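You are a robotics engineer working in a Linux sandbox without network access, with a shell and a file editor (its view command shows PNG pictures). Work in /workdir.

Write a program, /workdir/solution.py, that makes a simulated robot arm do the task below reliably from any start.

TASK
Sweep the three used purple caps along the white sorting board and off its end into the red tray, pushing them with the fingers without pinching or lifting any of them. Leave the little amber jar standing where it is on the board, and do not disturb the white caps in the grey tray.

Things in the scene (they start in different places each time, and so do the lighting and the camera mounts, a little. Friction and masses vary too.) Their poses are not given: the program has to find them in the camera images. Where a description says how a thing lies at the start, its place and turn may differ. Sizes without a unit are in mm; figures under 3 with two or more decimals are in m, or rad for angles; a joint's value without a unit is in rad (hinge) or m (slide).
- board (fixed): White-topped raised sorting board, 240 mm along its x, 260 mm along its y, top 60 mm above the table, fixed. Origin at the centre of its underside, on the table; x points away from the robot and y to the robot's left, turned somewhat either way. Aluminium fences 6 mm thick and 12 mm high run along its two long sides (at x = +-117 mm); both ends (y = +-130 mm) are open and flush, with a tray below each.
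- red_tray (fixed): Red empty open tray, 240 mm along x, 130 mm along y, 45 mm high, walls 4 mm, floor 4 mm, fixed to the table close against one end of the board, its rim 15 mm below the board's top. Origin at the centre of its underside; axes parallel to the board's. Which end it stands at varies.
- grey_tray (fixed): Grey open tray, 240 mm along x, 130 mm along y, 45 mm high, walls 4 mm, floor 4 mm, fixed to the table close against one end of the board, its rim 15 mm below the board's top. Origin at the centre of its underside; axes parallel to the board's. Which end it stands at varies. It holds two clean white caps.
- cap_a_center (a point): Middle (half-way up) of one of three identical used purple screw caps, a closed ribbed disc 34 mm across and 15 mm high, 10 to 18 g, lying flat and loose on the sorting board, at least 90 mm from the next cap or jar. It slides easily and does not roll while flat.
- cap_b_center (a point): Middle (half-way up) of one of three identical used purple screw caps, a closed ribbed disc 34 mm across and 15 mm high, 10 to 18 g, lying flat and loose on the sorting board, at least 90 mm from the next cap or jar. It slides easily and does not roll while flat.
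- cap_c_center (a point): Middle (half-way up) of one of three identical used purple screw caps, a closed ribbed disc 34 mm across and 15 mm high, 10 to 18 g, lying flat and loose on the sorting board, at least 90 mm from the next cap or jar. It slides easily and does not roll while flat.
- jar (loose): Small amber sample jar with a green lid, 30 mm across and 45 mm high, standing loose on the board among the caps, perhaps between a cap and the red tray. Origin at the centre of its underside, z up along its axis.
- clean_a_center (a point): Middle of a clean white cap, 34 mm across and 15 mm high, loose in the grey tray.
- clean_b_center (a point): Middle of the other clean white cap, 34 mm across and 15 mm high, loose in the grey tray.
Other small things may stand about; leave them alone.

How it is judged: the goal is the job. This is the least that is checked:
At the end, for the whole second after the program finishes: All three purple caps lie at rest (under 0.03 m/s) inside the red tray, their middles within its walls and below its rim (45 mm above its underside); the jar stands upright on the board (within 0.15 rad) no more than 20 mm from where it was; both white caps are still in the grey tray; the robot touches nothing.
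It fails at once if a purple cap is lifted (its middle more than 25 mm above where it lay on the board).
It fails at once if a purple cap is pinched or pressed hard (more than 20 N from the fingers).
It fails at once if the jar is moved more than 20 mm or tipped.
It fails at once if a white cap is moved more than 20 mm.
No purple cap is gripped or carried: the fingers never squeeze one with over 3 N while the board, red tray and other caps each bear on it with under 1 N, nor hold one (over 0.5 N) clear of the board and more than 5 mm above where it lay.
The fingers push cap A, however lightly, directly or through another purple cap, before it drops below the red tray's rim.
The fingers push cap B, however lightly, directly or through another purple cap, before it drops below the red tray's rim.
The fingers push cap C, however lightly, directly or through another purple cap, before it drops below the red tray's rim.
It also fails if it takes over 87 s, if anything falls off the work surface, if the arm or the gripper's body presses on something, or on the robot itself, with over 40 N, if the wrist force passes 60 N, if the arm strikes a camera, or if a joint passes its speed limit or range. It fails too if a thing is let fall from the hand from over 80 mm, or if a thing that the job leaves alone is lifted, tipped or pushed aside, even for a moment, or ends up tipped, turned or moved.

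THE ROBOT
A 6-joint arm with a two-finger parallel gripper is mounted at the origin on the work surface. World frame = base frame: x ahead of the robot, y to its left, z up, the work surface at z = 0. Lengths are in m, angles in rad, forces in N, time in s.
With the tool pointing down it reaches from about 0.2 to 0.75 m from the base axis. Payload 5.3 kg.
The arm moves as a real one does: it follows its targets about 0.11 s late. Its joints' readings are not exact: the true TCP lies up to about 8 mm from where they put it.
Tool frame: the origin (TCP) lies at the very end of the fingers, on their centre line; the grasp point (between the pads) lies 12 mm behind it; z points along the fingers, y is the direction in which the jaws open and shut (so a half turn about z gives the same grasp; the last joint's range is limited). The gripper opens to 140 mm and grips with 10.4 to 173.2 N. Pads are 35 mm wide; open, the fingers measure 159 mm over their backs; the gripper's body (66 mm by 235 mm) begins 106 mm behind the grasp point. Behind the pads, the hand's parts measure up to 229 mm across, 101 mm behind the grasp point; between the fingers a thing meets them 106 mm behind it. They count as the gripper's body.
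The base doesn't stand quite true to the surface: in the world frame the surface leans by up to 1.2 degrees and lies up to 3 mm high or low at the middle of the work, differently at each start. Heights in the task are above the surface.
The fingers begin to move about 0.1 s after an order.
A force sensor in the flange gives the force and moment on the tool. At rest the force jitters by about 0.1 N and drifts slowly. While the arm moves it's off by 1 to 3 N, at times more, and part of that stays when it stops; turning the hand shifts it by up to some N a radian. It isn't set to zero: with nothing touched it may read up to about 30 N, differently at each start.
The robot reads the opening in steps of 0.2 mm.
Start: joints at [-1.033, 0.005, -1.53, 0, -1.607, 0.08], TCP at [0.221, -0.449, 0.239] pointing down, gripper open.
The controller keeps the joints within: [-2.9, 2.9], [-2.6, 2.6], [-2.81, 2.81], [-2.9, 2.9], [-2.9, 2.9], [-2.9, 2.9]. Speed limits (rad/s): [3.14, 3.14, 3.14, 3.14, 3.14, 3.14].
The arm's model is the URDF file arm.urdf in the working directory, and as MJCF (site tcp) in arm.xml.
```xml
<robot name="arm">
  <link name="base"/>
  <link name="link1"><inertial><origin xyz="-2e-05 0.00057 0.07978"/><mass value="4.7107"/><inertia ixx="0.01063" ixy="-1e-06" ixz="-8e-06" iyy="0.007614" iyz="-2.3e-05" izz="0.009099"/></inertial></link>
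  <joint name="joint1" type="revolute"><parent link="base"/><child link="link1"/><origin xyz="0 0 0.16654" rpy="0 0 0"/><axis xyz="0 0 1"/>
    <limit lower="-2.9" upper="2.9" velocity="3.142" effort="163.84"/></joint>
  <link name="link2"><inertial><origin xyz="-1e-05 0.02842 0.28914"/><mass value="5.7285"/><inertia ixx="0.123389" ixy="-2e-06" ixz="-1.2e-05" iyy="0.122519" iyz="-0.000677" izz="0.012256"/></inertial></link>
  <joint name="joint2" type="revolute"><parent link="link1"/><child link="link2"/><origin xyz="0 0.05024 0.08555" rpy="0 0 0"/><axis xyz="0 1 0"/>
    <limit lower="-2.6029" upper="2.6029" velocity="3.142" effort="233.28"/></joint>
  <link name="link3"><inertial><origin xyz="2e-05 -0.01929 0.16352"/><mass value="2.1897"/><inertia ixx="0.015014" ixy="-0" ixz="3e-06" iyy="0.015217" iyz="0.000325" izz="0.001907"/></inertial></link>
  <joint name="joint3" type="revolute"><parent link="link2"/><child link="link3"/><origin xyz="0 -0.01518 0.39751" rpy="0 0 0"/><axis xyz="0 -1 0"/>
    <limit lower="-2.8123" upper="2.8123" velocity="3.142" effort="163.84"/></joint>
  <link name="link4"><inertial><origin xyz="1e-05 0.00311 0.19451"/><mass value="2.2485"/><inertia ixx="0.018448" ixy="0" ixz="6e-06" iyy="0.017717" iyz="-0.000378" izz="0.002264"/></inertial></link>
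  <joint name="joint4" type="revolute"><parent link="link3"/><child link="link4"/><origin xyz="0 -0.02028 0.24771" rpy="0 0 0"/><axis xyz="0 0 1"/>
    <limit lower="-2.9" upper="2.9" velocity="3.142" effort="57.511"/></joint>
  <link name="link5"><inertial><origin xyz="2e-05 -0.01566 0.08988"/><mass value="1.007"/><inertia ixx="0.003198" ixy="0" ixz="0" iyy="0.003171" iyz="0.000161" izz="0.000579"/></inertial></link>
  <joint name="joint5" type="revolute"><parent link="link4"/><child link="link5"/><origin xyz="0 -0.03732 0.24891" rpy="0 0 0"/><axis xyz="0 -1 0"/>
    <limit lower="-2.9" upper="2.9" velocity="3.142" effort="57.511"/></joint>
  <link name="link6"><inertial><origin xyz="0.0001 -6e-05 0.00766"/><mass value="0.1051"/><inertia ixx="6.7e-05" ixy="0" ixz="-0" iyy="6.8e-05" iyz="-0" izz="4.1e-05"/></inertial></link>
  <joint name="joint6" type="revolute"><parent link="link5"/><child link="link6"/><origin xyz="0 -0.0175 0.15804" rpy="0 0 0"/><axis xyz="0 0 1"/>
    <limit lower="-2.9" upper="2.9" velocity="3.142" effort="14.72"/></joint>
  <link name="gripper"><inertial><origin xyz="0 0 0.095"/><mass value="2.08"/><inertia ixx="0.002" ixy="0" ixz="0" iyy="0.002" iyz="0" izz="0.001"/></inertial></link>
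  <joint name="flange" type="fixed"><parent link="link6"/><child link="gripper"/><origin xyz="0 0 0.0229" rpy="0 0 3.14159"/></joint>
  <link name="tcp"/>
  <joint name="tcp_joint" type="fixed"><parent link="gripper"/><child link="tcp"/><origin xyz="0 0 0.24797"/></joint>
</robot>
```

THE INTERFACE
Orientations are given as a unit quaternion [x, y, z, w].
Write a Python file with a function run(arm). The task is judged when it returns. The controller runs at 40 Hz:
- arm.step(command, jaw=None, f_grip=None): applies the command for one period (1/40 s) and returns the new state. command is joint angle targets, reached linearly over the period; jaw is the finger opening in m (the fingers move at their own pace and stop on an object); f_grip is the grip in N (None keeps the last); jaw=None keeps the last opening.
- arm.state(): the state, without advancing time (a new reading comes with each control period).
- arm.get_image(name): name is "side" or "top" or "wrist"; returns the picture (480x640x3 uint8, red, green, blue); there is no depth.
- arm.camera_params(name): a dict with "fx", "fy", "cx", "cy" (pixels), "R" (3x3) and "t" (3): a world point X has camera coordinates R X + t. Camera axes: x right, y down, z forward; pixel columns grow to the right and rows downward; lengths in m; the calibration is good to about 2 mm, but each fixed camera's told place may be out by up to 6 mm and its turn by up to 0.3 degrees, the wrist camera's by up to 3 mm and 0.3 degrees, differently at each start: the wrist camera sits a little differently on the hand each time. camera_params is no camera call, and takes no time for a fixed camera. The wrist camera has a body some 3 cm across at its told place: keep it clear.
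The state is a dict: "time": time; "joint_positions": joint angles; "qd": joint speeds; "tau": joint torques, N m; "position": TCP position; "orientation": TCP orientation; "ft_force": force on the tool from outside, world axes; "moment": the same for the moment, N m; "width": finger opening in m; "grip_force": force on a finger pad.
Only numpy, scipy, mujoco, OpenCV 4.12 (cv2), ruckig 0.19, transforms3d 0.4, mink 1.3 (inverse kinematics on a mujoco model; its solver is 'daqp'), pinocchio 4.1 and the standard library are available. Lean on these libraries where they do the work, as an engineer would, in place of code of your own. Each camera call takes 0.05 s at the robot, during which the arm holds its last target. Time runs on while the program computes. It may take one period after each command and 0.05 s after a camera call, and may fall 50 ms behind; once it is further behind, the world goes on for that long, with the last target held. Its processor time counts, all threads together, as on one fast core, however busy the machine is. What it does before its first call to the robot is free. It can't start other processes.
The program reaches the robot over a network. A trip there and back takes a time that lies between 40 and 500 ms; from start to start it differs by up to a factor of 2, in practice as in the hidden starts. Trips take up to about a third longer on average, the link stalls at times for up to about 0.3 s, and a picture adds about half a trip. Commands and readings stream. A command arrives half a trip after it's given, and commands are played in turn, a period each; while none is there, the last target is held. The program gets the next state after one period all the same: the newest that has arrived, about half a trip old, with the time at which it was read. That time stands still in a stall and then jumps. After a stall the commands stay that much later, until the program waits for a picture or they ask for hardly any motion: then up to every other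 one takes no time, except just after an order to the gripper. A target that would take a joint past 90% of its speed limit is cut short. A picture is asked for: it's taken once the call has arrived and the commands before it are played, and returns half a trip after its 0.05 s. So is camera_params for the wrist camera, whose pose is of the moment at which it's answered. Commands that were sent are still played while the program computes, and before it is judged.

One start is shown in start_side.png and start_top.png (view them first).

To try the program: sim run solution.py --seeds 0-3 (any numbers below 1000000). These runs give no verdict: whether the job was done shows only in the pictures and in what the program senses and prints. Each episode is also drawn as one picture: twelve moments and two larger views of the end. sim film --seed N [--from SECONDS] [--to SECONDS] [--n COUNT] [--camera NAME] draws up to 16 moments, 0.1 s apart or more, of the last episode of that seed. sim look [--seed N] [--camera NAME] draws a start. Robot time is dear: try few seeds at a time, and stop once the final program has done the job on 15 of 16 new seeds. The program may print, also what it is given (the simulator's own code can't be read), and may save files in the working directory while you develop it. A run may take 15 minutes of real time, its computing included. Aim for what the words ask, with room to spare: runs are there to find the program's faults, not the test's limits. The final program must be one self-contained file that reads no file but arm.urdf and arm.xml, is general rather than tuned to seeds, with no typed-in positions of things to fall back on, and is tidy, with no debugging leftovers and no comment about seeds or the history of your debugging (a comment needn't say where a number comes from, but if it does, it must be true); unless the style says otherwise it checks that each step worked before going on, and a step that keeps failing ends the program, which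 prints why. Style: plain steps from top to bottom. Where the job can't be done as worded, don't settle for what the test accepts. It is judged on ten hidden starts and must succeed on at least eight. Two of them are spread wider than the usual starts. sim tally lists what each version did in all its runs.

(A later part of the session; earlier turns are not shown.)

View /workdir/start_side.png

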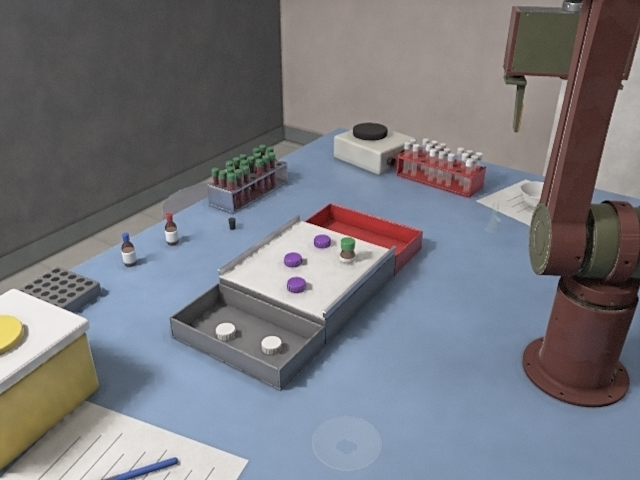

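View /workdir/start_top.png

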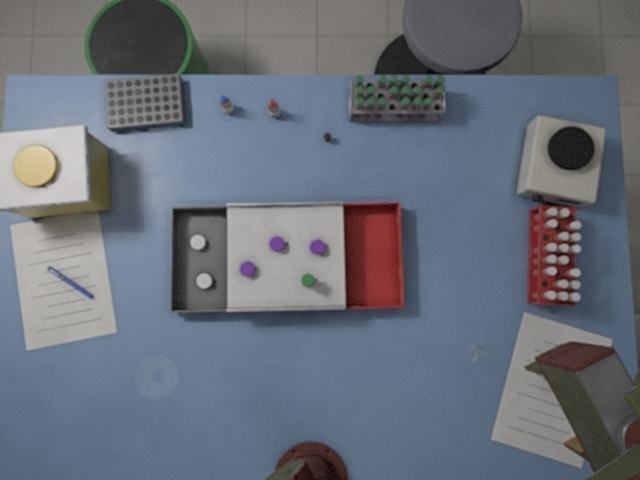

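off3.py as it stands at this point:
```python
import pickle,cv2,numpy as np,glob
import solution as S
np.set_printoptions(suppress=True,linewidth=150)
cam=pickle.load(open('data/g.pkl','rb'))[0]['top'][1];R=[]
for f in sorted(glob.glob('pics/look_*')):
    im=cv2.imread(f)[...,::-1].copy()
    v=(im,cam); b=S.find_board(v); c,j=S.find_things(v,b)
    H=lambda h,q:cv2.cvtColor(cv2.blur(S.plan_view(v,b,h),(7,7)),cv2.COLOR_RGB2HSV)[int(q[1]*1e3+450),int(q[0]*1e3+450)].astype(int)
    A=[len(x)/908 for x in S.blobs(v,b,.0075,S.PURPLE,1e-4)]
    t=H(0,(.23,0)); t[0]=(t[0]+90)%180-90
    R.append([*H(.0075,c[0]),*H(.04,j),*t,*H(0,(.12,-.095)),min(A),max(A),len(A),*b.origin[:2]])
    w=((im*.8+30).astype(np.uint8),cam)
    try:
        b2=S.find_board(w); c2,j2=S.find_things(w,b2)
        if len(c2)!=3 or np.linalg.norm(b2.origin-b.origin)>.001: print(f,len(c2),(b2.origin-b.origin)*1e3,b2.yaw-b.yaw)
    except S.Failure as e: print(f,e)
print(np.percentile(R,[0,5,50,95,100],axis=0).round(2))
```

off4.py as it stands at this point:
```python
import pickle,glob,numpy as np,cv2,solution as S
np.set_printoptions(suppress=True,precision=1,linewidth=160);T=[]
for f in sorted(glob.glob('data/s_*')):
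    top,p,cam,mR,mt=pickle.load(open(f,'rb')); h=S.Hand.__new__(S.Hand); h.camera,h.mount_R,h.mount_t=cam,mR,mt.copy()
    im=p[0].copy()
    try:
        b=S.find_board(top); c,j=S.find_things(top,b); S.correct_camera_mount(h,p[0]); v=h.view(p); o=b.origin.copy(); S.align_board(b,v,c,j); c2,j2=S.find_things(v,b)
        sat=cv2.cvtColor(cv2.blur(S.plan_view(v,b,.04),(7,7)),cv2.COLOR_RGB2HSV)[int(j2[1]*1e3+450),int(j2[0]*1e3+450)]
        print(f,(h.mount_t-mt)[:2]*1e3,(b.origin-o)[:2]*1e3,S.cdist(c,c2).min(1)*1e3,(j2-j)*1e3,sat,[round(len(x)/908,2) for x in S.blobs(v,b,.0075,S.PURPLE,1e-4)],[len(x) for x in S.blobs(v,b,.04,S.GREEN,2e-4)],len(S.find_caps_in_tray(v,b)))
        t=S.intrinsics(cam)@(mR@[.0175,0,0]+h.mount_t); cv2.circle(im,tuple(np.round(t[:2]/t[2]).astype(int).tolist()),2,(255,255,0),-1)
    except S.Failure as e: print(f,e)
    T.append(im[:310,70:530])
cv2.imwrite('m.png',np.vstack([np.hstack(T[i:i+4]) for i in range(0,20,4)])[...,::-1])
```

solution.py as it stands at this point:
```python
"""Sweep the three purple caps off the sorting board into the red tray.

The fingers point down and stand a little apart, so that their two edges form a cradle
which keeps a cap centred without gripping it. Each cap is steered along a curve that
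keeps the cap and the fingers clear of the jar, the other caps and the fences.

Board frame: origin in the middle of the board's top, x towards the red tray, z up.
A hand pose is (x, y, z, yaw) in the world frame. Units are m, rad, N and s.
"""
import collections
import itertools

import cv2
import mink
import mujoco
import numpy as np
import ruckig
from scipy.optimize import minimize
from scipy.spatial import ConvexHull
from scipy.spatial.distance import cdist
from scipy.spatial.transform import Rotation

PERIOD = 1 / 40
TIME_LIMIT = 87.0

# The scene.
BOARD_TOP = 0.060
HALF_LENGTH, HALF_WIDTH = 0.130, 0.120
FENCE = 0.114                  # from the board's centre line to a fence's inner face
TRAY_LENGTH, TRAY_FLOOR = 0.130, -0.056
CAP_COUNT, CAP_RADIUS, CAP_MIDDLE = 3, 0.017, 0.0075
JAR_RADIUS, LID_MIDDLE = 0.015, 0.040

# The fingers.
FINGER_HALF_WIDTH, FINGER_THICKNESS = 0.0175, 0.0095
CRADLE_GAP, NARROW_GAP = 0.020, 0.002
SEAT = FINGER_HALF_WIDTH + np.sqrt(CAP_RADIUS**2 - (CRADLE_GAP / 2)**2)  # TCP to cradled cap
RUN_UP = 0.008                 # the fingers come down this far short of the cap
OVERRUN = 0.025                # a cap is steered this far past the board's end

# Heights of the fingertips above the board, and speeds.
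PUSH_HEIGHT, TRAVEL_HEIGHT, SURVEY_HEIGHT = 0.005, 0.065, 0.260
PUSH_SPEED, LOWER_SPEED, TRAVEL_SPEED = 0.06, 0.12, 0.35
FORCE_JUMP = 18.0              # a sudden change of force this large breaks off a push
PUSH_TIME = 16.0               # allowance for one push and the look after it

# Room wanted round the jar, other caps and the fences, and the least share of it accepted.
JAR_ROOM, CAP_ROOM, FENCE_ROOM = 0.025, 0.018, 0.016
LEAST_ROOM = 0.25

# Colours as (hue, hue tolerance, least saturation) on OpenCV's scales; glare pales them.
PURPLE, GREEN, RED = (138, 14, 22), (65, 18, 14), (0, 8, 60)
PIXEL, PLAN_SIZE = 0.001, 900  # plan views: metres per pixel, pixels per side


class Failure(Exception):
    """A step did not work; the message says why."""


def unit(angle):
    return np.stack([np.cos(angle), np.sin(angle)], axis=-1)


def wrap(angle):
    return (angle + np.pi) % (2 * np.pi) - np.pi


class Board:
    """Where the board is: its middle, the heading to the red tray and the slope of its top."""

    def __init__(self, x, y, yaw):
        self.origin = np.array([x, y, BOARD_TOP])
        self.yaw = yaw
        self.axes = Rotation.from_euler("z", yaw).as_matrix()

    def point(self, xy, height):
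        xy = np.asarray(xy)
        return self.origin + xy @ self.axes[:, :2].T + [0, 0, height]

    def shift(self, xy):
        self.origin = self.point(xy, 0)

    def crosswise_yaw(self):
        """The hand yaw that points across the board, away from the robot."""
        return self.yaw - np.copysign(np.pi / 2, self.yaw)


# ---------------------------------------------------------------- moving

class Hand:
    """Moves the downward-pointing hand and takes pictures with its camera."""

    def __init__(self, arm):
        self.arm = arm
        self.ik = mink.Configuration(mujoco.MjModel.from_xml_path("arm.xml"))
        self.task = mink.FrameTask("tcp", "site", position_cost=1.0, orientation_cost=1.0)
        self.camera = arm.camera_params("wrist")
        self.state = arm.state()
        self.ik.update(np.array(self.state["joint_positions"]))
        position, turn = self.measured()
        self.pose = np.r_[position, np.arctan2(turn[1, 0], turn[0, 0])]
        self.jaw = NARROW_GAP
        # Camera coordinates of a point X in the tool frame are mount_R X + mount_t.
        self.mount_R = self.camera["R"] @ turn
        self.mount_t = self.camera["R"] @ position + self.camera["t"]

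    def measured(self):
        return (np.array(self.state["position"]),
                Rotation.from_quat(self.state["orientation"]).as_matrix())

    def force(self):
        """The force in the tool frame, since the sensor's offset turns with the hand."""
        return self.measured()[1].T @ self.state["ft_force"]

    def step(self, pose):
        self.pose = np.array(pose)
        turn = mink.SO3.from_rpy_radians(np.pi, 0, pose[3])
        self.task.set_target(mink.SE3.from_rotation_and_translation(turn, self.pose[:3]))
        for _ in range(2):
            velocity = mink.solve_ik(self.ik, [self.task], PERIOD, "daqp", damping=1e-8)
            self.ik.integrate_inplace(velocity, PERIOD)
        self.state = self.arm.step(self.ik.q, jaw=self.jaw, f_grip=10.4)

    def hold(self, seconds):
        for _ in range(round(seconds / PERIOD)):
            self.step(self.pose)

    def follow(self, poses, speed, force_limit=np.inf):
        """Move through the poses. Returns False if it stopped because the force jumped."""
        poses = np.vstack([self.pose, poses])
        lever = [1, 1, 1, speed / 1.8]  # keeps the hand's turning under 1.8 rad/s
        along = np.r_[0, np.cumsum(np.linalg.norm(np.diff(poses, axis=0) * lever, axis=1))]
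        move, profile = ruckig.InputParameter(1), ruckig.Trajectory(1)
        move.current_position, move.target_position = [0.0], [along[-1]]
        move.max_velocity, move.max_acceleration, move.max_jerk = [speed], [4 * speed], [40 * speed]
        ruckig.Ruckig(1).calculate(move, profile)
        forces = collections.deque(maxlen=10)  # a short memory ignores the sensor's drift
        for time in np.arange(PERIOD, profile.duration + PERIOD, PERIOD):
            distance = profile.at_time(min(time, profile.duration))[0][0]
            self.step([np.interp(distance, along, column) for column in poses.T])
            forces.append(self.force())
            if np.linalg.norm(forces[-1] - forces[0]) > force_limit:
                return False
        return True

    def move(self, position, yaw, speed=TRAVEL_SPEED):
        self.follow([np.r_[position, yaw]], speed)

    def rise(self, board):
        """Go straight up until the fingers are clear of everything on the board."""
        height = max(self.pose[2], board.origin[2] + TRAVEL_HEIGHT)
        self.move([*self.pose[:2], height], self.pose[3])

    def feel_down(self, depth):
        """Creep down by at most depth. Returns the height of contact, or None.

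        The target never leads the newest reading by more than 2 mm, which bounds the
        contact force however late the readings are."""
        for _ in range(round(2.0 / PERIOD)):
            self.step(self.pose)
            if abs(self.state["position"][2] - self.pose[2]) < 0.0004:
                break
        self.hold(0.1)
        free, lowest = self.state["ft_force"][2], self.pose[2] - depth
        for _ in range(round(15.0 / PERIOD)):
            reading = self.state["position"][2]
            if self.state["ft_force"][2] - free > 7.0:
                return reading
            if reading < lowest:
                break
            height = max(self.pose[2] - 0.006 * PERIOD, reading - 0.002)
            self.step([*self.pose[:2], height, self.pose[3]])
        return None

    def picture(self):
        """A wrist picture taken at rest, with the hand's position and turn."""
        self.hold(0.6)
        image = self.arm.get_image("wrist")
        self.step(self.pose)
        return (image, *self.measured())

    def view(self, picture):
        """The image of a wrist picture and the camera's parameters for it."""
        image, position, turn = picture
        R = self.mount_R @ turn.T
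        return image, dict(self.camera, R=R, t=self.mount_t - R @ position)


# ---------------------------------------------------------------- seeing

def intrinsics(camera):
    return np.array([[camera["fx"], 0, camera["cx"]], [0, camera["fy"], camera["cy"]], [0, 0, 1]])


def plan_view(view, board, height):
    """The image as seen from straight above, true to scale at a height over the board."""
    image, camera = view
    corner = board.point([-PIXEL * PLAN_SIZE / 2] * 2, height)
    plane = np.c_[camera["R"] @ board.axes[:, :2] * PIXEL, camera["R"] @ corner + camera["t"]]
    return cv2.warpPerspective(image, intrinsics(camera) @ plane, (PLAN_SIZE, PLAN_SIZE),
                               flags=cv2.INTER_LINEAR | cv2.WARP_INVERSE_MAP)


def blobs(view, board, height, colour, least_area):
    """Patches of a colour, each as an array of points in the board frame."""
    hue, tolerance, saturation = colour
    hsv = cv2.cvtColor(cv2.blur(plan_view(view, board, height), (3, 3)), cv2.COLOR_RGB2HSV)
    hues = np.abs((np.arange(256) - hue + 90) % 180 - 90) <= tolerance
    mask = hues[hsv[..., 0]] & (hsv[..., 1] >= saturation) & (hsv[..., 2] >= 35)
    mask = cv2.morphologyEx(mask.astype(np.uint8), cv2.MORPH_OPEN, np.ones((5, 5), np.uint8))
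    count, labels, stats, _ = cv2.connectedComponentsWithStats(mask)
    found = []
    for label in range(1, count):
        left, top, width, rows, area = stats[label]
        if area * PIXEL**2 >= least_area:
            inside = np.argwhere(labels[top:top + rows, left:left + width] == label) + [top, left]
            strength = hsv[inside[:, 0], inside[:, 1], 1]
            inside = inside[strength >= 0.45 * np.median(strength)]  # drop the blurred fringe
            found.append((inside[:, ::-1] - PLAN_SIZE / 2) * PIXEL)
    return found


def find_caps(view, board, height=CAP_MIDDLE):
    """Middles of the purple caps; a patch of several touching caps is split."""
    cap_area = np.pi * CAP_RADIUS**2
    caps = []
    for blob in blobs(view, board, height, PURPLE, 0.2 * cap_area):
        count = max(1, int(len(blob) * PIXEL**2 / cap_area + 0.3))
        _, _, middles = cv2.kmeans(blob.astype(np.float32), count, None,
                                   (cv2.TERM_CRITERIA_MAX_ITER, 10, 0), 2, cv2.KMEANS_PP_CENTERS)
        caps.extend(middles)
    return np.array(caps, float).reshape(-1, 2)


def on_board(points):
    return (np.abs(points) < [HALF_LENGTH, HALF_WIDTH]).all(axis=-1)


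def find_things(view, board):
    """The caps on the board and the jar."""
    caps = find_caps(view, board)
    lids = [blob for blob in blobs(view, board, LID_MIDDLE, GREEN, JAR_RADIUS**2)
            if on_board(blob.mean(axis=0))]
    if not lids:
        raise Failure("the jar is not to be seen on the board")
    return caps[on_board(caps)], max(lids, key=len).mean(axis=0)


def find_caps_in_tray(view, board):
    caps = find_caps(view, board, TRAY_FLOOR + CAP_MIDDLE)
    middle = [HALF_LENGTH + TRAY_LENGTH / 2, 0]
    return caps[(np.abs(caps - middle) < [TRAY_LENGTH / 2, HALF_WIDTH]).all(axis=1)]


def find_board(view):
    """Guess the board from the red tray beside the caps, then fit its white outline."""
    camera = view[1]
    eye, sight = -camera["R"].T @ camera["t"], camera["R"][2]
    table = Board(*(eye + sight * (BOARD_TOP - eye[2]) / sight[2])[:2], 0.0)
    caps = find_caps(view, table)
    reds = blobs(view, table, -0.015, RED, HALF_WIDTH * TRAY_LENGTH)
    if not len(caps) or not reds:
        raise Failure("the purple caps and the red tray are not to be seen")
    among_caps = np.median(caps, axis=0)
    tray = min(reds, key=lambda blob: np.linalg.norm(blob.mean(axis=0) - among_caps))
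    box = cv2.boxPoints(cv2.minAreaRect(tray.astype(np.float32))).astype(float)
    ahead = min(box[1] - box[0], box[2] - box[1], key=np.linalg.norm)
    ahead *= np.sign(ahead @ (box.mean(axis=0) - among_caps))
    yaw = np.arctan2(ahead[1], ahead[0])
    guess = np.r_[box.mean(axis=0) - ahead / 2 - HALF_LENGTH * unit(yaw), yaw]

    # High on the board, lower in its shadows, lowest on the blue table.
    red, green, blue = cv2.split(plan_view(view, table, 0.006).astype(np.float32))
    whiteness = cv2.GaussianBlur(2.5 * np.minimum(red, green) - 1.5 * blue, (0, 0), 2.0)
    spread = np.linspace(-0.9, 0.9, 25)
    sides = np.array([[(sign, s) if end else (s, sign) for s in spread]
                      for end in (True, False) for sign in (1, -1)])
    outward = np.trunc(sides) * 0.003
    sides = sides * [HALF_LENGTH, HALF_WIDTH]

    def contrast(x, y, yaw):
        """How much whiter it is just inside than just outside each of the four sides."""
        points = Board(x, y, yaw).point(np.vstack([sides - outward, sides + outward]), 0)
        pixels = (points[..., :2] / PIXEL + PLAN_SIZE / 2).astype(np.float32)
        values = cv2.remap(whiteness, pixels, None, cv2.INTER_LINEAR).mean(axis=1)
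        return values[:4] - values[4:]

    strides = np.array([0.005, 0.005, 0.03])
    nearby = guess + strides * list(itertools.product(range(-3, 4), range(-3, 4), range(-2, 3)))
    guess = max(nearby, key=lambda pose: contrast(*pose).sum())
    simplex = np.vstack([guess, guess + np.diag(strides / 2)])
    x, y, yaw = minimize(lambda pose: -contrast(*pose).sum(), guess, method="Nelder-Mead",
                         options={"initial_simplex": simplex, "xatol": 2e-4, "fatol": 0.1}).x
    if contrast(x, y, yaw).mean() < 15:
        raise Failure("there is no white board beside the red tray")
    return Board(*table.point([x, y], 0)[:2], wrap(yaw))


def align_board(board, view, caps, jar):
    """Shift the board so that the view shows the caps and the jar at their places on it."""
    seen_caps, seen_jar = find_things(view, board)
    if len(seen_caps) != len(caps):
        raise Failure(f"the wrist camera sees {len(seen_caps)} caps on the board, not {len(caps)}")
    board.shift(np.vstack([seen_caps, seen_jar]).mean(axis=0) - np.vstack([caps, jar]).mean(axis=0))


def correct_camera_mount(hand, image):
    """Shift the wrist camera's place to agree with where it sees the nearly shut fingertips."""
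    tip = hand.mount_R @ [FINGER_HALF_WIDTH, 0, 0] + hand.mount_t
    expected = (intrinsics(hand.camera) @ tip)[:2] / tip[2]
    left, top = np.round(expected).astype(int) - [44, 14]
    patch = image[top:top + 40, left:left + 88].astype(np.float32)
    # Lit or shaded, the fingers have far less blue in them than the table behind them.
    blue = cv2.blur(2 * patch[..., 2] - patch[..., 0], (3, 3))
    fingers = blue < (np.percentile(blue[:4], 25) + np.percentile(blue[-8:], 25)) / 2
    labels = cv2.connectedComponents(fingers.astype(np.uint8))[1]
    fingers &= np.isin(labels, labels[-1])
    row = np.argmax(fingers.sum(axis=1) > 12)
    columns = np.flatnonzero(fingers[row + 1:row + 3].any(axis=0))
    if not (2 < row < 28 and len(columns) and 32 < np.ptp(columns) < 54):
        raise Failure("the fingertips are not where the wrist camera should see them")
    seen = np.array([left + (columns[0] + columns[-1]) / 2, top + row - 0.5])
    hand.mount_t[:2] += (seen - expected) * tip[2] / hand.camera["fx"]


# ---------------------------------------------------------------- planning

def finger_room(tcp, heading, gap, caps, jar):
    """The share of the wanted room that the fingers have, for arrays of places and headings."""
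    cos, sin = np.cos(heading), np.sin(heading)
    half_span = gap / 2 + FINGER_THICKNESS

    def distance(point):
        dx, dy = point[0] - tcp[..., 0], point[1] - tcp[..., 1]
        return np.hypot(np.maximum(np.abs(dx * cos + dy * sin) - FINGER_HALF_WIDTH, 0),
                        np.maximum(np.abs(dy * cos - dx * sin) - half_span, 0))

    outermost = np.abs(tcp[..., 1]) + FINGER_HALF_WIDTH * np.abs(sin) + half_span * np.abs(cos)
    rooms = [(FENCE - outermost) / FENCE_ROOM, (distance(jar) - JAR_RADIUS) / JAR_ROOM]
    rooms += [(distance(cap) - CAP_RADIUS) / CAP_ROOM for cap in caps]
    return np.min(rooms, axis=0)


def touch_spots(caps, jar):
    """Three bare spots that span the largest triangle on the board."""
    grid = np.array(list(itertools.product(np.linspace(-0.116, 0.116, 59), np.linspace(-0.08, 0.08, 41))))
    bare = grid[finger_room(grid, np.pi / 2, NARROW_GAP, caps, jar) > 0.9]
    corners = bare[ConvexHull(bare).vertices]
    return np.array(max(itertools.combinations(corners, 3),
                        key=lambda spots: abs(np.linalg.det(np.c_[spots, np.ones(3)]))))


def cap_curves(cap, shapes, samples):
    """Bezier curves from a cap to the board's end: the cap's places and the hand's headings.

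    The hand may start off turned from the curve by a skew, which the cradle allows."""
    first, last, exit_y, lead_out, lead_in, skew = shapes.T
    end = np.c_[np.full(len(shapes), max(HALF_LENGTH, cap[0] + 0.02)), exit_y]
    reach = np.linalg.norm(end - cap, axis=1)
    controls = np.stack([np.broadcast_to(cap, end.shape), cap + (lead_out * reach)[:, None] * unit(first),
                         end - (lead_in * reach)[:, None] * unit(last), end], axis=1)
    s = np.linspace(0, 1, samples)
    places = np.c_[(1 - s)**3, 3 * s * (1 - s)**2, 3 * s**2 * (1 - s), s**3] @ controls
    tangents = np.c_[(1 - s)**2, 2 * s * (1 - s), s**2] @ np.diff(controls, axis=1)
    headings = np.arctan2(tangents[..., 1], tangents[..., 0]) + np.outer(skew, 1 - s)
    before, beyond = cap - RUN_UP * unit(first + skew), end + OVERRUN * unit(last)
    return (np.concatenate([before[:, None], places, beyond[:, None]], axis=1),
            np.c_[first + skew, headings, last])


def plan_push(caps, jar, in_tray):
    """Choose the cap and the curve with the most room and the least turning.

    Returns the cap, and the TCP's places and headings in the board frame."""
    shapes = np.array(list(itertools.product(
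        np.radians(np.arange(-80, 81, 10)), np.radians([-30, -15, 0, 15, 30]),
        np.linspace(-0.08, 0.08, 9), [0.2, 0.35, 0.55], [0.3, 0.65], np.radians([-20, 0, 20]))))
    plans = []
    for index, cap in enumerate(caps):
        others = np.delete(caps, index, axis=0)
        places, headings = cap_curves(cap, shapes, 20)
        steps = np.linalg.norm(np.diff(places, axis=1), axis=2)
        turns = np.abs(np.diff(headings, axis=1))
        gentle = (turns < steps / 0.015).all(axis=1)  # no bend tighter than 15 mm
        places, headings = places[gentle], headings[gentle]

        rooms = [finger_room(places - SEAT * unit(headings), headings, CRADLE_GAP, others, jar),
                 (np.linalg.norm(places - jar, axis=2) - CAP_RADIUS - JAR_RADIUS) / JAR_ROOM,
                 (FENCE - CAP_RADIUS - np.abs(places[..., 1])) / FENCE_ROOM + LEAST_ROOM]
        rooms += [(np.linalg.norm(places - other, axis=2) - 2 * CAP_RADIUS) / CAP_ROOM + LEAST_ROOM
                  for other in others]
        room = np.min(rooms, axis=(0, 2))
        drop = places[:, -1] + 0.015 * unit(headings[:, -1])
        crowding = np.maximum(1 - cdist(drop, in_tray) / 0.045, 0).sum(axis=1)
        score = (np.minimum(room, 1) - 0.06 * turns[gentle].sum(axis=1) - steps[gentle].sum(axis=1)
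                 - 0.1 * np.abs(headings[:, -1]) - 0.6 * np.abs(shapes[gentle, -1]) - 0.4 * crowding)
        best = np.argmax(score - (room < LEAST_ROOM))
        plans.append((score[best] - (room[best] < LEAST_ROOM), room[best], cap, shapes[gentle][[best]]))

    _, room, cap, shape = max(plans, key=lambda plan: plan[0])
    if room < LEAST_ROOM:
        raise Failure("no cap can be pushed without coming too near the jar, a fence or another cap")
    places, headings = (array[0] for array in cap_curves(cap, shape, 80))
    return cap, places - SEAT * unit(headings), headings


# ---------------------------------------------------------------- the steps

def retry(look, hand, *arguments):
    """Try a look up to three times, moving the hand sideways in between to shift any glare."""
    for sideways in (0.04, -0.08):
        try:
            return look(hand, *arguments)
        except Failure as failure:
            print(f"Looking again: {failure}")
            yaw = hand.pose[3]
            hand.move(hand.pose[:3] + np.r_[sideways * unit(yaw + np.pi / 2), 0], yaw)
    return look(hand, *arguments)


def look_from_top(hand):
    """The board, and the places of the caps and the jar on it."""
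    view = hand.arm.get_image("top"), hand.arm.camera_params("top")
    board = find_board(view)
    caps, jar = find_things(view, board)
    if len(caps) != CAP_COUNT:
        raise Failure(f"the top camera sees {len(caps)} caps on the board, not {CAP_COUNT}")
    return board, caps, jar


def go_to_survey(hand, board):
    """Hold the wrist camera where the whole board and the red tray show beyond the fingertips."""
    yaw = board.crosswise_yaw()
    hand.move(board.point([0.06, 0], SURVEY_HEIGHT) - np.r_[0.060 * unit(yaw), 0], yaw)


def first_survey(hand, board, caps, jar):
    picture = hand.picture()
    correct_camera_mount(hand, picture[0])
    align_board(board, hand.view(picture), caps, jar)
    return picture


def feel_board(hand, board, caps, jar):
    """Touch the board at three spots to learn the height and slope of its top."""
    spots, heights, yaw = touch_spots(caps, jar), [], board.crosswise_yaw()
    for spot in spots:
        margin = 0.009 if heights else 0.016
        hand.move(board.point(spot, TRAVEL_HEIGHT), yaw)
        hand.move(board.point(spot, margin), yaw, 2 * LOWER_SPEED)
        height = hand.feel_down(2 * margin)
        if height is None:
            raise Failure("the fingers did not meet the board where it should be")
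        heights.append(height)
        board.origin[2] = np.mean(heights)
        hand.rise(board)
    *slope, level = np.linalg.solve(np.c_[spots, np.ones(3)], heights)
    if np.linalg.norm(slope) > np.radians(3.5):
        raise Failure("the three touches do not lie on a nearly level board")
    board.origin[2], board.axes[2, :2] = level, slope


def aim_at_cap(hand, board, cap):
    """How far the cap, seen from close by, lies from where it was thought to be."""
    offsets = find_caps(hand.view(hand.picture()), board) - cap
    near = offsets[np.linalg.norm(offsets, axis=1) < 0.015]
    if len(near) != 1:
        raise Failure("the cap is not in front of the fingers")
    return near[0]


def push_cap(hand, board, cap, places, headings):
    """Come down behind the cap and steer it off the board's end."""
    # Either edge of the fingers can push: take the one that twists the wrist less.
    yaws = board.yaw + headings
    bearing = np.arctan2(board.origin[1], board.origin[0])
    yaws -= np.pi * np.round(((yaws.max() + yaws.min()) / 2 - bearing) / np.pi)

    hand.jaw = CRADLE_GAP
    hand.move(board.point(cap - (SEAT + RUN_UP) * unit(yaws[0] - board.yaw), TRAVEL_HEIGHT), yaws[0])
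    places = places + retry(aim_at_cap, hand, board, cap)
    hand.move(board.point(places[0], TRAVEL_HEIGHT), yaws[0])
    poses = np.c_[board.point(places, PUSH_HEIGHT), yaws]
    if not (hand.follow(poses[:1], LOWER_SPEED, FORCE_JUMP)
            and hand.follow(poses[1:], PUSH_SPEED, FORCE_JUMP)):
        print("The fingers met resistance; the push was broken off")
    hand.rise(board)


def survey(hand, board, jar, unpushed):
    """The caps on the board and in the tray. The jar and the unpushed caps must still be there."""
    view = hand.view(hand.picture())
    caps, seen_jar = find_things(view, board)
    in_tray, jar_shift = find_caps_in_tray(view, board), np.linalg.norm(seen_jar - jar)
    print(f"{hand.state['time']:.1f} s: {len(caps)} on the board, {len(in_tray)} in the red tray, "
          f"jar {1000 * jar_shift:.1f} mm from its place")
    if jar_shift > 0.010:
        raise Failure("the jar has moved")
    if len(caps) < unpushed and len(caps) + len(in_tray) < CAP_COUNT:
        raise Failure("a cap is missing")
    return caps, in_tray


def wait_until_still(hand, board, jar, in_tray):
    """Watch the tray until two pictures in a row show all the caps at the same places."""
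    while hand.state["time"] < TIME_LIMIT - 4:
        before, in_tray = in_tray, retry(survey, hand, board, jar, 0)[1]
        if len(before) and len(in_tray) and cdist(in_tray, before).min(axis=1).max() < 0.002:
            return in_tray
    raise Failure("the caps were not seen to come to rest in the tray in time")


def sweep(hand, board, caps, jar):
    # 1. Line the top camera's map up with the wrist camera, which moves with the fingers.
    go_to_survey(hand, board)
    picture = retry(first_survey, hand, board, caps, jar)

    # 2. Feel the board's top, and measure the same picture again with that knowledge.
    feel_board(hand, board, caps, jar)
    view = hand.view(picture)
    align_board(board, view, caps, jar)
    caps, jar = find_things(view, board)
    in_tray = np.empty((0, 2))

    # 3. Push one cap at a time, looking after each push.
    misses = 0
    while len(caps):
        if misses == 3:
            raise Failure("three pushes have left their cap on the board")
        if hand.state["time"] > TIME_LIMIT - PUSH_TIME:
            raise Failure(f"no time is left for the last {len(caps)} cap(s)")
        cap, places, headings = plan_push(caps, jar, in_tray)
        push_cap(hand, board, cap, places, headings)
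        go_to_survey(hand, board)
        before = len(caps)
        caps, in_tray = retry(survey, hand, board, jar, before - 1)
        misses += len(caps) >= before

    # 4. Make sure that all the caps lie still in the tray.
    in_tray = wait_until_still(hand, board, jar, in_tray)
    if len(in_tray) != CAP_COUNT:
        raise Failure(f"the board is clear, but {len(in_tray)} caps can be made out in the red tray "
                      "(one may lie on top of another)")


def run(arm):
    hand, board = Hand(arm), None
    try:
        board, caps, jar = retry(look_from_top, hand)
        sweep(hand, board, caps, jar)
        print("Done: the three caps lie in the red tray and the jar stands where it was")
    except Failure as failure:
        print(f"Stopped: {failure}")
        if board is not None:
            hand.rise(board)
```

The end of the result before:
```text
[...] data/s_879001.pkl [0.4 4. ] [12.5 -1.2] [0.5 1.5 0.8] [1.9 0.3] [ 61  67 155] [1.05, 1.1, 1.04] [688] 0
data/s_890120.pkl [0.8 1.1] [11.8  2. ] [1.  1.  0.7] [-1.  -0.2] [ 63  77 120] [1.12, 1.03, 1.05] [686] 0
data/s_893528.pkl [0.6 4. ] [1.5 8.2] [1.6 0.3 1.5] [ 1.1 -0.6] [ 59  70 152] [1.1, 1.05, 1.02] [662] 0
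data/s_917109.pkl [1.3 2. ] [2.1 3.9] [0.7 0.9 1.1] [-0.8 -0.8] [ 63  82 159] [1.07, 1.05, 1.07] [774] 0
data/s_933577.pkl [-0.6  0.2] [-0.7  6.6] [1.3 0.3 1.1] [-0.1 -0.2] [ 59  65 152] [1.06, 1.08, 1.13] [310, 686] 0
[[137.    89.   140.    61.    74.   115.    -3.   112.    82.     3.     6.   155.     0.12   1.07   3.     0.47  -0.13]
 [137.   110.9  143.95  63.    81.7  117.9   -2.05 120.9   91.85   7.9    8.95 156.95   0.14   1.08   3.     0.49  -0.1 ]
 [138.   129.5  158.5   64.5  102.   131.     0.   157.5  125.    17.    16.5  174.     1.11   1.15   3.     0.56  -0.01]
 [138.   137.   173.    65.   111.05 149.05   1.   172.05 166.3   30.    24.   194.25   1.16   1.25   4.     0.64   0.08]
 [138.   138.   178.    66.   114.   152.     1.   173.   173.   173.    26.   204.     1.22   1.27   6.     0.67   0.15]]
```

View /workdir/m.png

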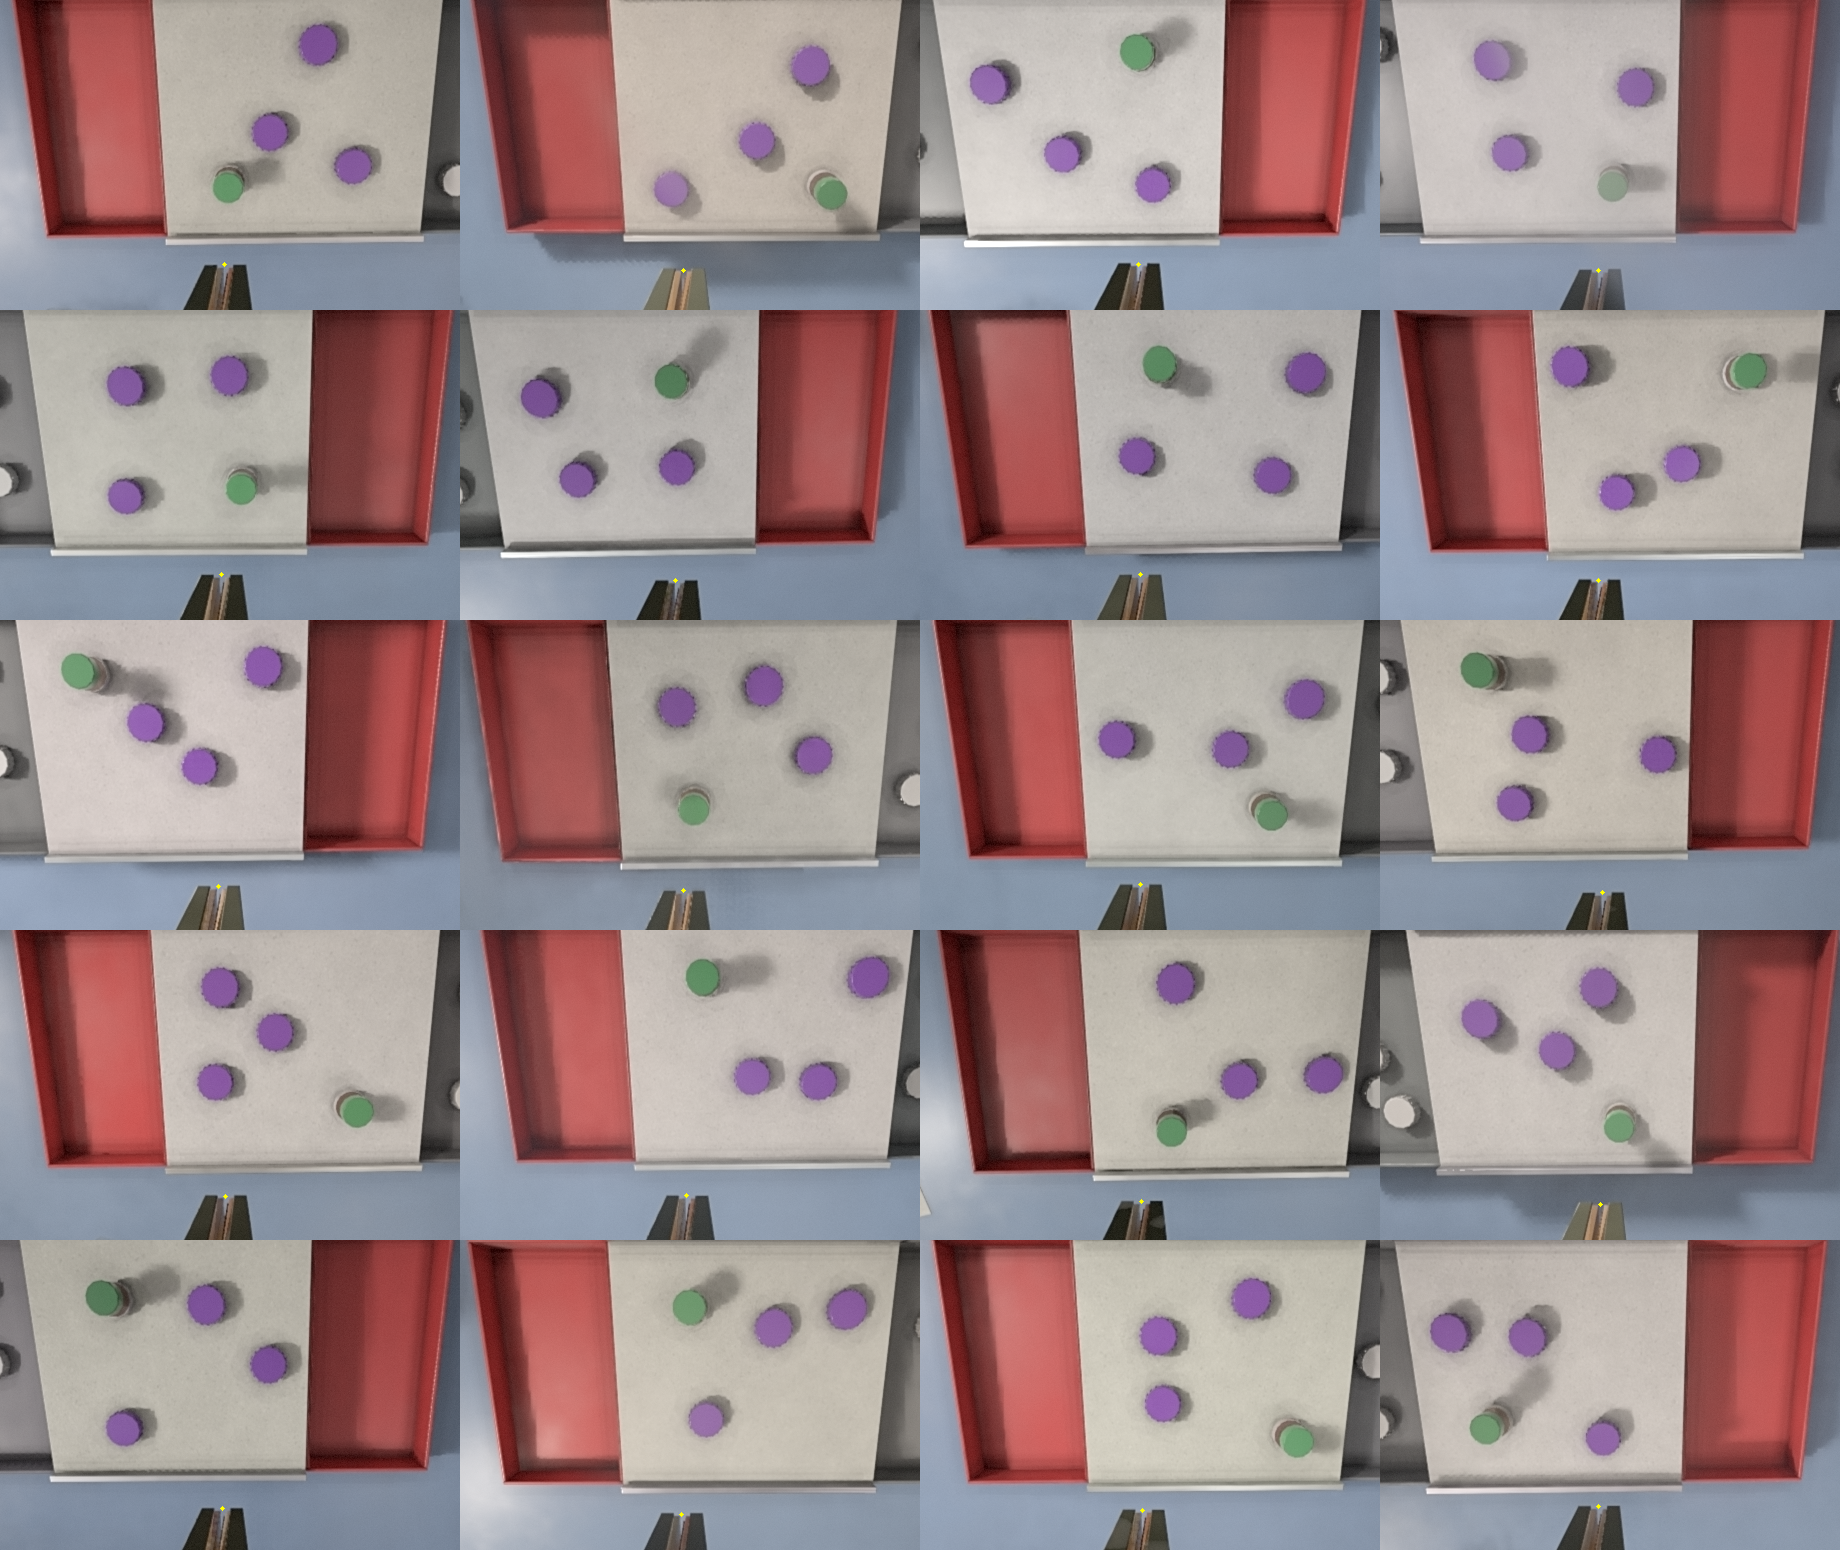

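```bash
cd /workdir; python3 - <<'E'
s=open('solution.py').read()
def rep(a,b):
    global s
    assert s.count(a)==1,a
    s=s.replace(a,b)
rep("PURPLE, GREEN, RED = (138, 14, 22), (65, 18, 14), (0, 8, 60)","PURPLE, RED = (138, 14, 30), (0, 8, 60)")
rep("0.2 * cap_area","0.35 * cap_area")
a=s.index("def find_things"); b=s.index("def find_caps_in_tray")
s=s[:a]+'''def find_jar(view, board):
    """The middle of the jar's lid: the greenest spot on the board."""
    half, middle = round((FENCE - JAR_RADIUS) / PIXEL), PLAN_SIZE // 2
    inside = slice(middle - half, middle + half)
    red, green, blue = cv2.split(plan_view(view, board, LID_MIDDLE)[inside, inside].astype(np.float32))
    greenness = cv2.blur(green - np.maximum(red, blue), (3, 3))
    greenness -= np.median(greenness)
    _, peak, _, spot = cv2.minMaxLoc(cv2.blur(greenness, (19, 19)))
    if peak < 9:
        raise Failure("the jar is not to be seen on the board")
    lid = np.argwhere(greenness > 0.4 * peak)[:, ::-1]
    lid = lid[np.linalg.norm(lid - spot, axis=1) * PIXEL < 2 * JAR_RADIUS]
    return (lid.mean(axis=0) - half) * PIXEL


def find_things(view, board):
    """The caps on the board and the jar."""
    caps = find_caps(view, board)
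    return caps[(np.abs(caps) < [HALF_LENGTH, HALF_WIDTH]).all(axis=1)], find_jar(view, board)


'''+s[b:]
a=s.index("def on_board"); b=s.index("def find_jar"); s=s[:a]+s[b:]
open('solution.py','w').write(s)
E
sed -i 's/,\[len(x) for x in S.blobs(v,b,.04,S.GREEN,2e-4)\]//' off4.py; python3 off4.py; python3 off3.py; python3 - <<'E'
import pickle,glob,cv2,numpy as np
G={'L':[]}; exec(open('solution.py').read().replace("    if peak < 9","    g=cv2.blur(greenness,(19,19)); cv2.circle(g,spot,35,0,-1); L.append((peak,g.max()))\n    if peak < 9"),G)
cam=pickle.load(open('data/g.pkl','rb'))[0]['top'][1]
for f in glob.glob('pics/look_*'):
    v=(cv2.imread(f)[...,::-1].copy(),cam); G['find_things'](v,G['find_board'](v))
for f in glob.glob('data/s_*'):
    top,p,c,mR,mt=pickle.load(open(f,'rb')); h=G['Hand'].__new__(G['Hand']); h.camera,h.mount_R,h.mount_t=c,mR,mt; G['find_things'](h.view(p),G['find_board'](top))
L=np.array(G['L']); print('lid peaks',np.sort(L[:,0])[:4],'runner-up max',L[:,1].max())
E
```

```text
data/s_139965.pkl [ 2.2 -0.3] [8.5 5.6] [1.7 0.5 0.8] [0.3 1.6] [ 62  84 149] [1.06, 1.06, 1.1] 0
data/s_141867.pkl [1.8 2.1] [10.9 11.3] [0.8 0.2 1.3] [-0.7 -0.1] [ 61  70 139] [1.07, 1.03, 1.01] 0
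data/s_150600.pkl [-0.8 -0.8] [3.5 7.7] [0.9 0.7 1.2] [0.3 0.8] [ 64  83 154] [1.07, 1.12, 1.16] 0
data/s_242744.pkl [-0.6  2. ] [ 7.3 13.6] [0.6 1.  1.6] [ 1.2 -0.4] [ 53  29 156] [1.07, 1.03, 1.04] 0
data/s_381907.pkl [ 0.6 -0.3] [6.  1.7] [0.5 0.7 0.9] [ 0.9 -0.4] [ 63  88 150] [1.11, 1.1, 1.04] 0
data/s_490075.pkl [-2.2  2.5] [9.4 9.2] [0.8 0.8 1.3] [0.4 1. ] [ 64  85 123] [1.11, 1.05, 1.14] 0
data/s_536899.pkl [-0.1 -0.3] [8.2 5.8] [1.3 1.6 0.9] [0.7 0.4] [ 65  87 135] [1.13, 1.09, 1.12] 0
data/s_539404.pkl [-0.6  2.1] [3.7 3.4] [1.7 0.6 0.9] [-1.4 -1. ] [ 63  83 138] [1.08, 1.1, 1.09] 0
data/s_549479.pkl [-0.8  0.7] [12.3  2.1] [1.2 0.8 1.9] [-1.5 -0.1] [ 62  74 158] [1.07, 1.13, 1.06] 0
data/s_610631.pkl [1.8 2.5] [ 6.  10.1] [1.1 1.3 1. ] [-0.4  1.6] [ 60  71 147] [1.07, 1.04, 1.09] 0
data/s_643475.pkl [ 0.1 -0.3] [3.8 5. ] [1.1 1.9 0. ] [-0.9  0. ] [ 62  72 138] [1.13, 1.06, 1.06] 0
data/s_703568.pkl [1.3 3.5] [13.4  5.9] [1.  1.8 0.6] [-1.4 -0.2] [ 62  79 129] [1.09, 1.03, 1.07] 0
data/s_780670.pkl [2.5 0.2] [6.7 9.1] [1.3 0.3 1.3] [-1.4 -0.5] [ 62  85 144] [1.06, 1.03, 1.06] 0
data/s_816420.pkl [3.  0.2] [12.7 -0.8] [1.5 1.2 0.6] [ 1.4 -0. ] [ 63  85 141] [1.15, 1.07, 1.11] 0
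data/s_817240.pkl [0.9 3. ] [ 4.8 -3.4] [0.9 1.3 0.4] [-0.3  1.6] [ 63  80 143] [1.04, 1.12, 1.06] 0
data/s_879001.pkl [0.4 4. ] [12.3 -1.2] [0.2 1.4 1. ] [ 1.8 -0.3] [ 61  67 155] [1.05, 1.1, 1.04] 0
data/s_890120.pkl [0.8 1.1] [11.8  2.1] [1.  1.  0.8] [-1.1 -0.4] [ 63  77 120] [1.12, 1.03, 1.05] 0
data/s_893528.pkl [0.6 4. ] [1.3 8.1] [1.4 0.3 1.4] [ 0.7 -0.3] [ 59  70 152] [1.11, 1.05, 1.02] 0
data/s_917109.pkl [1.3 2. ] [2. 4.] [0.7 0.8 0.9] [-0.7 -0.5] [ 64  82 159] [1.07, 1.05, 1.07] 0
data/s_933577.pkl [-0.6  0.2] [-0.8  6.5] [1.2 0.6 1.3] [ 0.5 -0.5] [ 59  65 152] [1.06, 1.08, 1.13] 0
[[137.    89.   140.    61.    74.   115.    -3.   112.    82.     3.     6.   155.     1.03   1.05   3.     0.47  -0.13]
 [137.   110.9  143.95  63.    81.65 117.95  -2.05 120.9   91.85   7.9    8.95 156.95   1.04   1.06   3.     0.49  -0.1 ]
 [138.   129.5  158.5   64.5  102.   131.5    0.   157.5  125.    17.    16.5  174.     1.09   1.13   3.     0.56  -0.01]
 [138.   137.   173.    66.   112.05 149.05   1.   172.05 166.3   30.    24.   194.25   1.16   1.21   3.     0.64   0.08]
 [138.   138.   178.    66.   114.   152.     1.   173.   173.   173.    26.   204.     1.19   1.23   3.     0.67   0.15]]
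lid peaks [20.0652504  33.36965179 34.48815155 35.07571411] runner-up max 5.922130107879639
```

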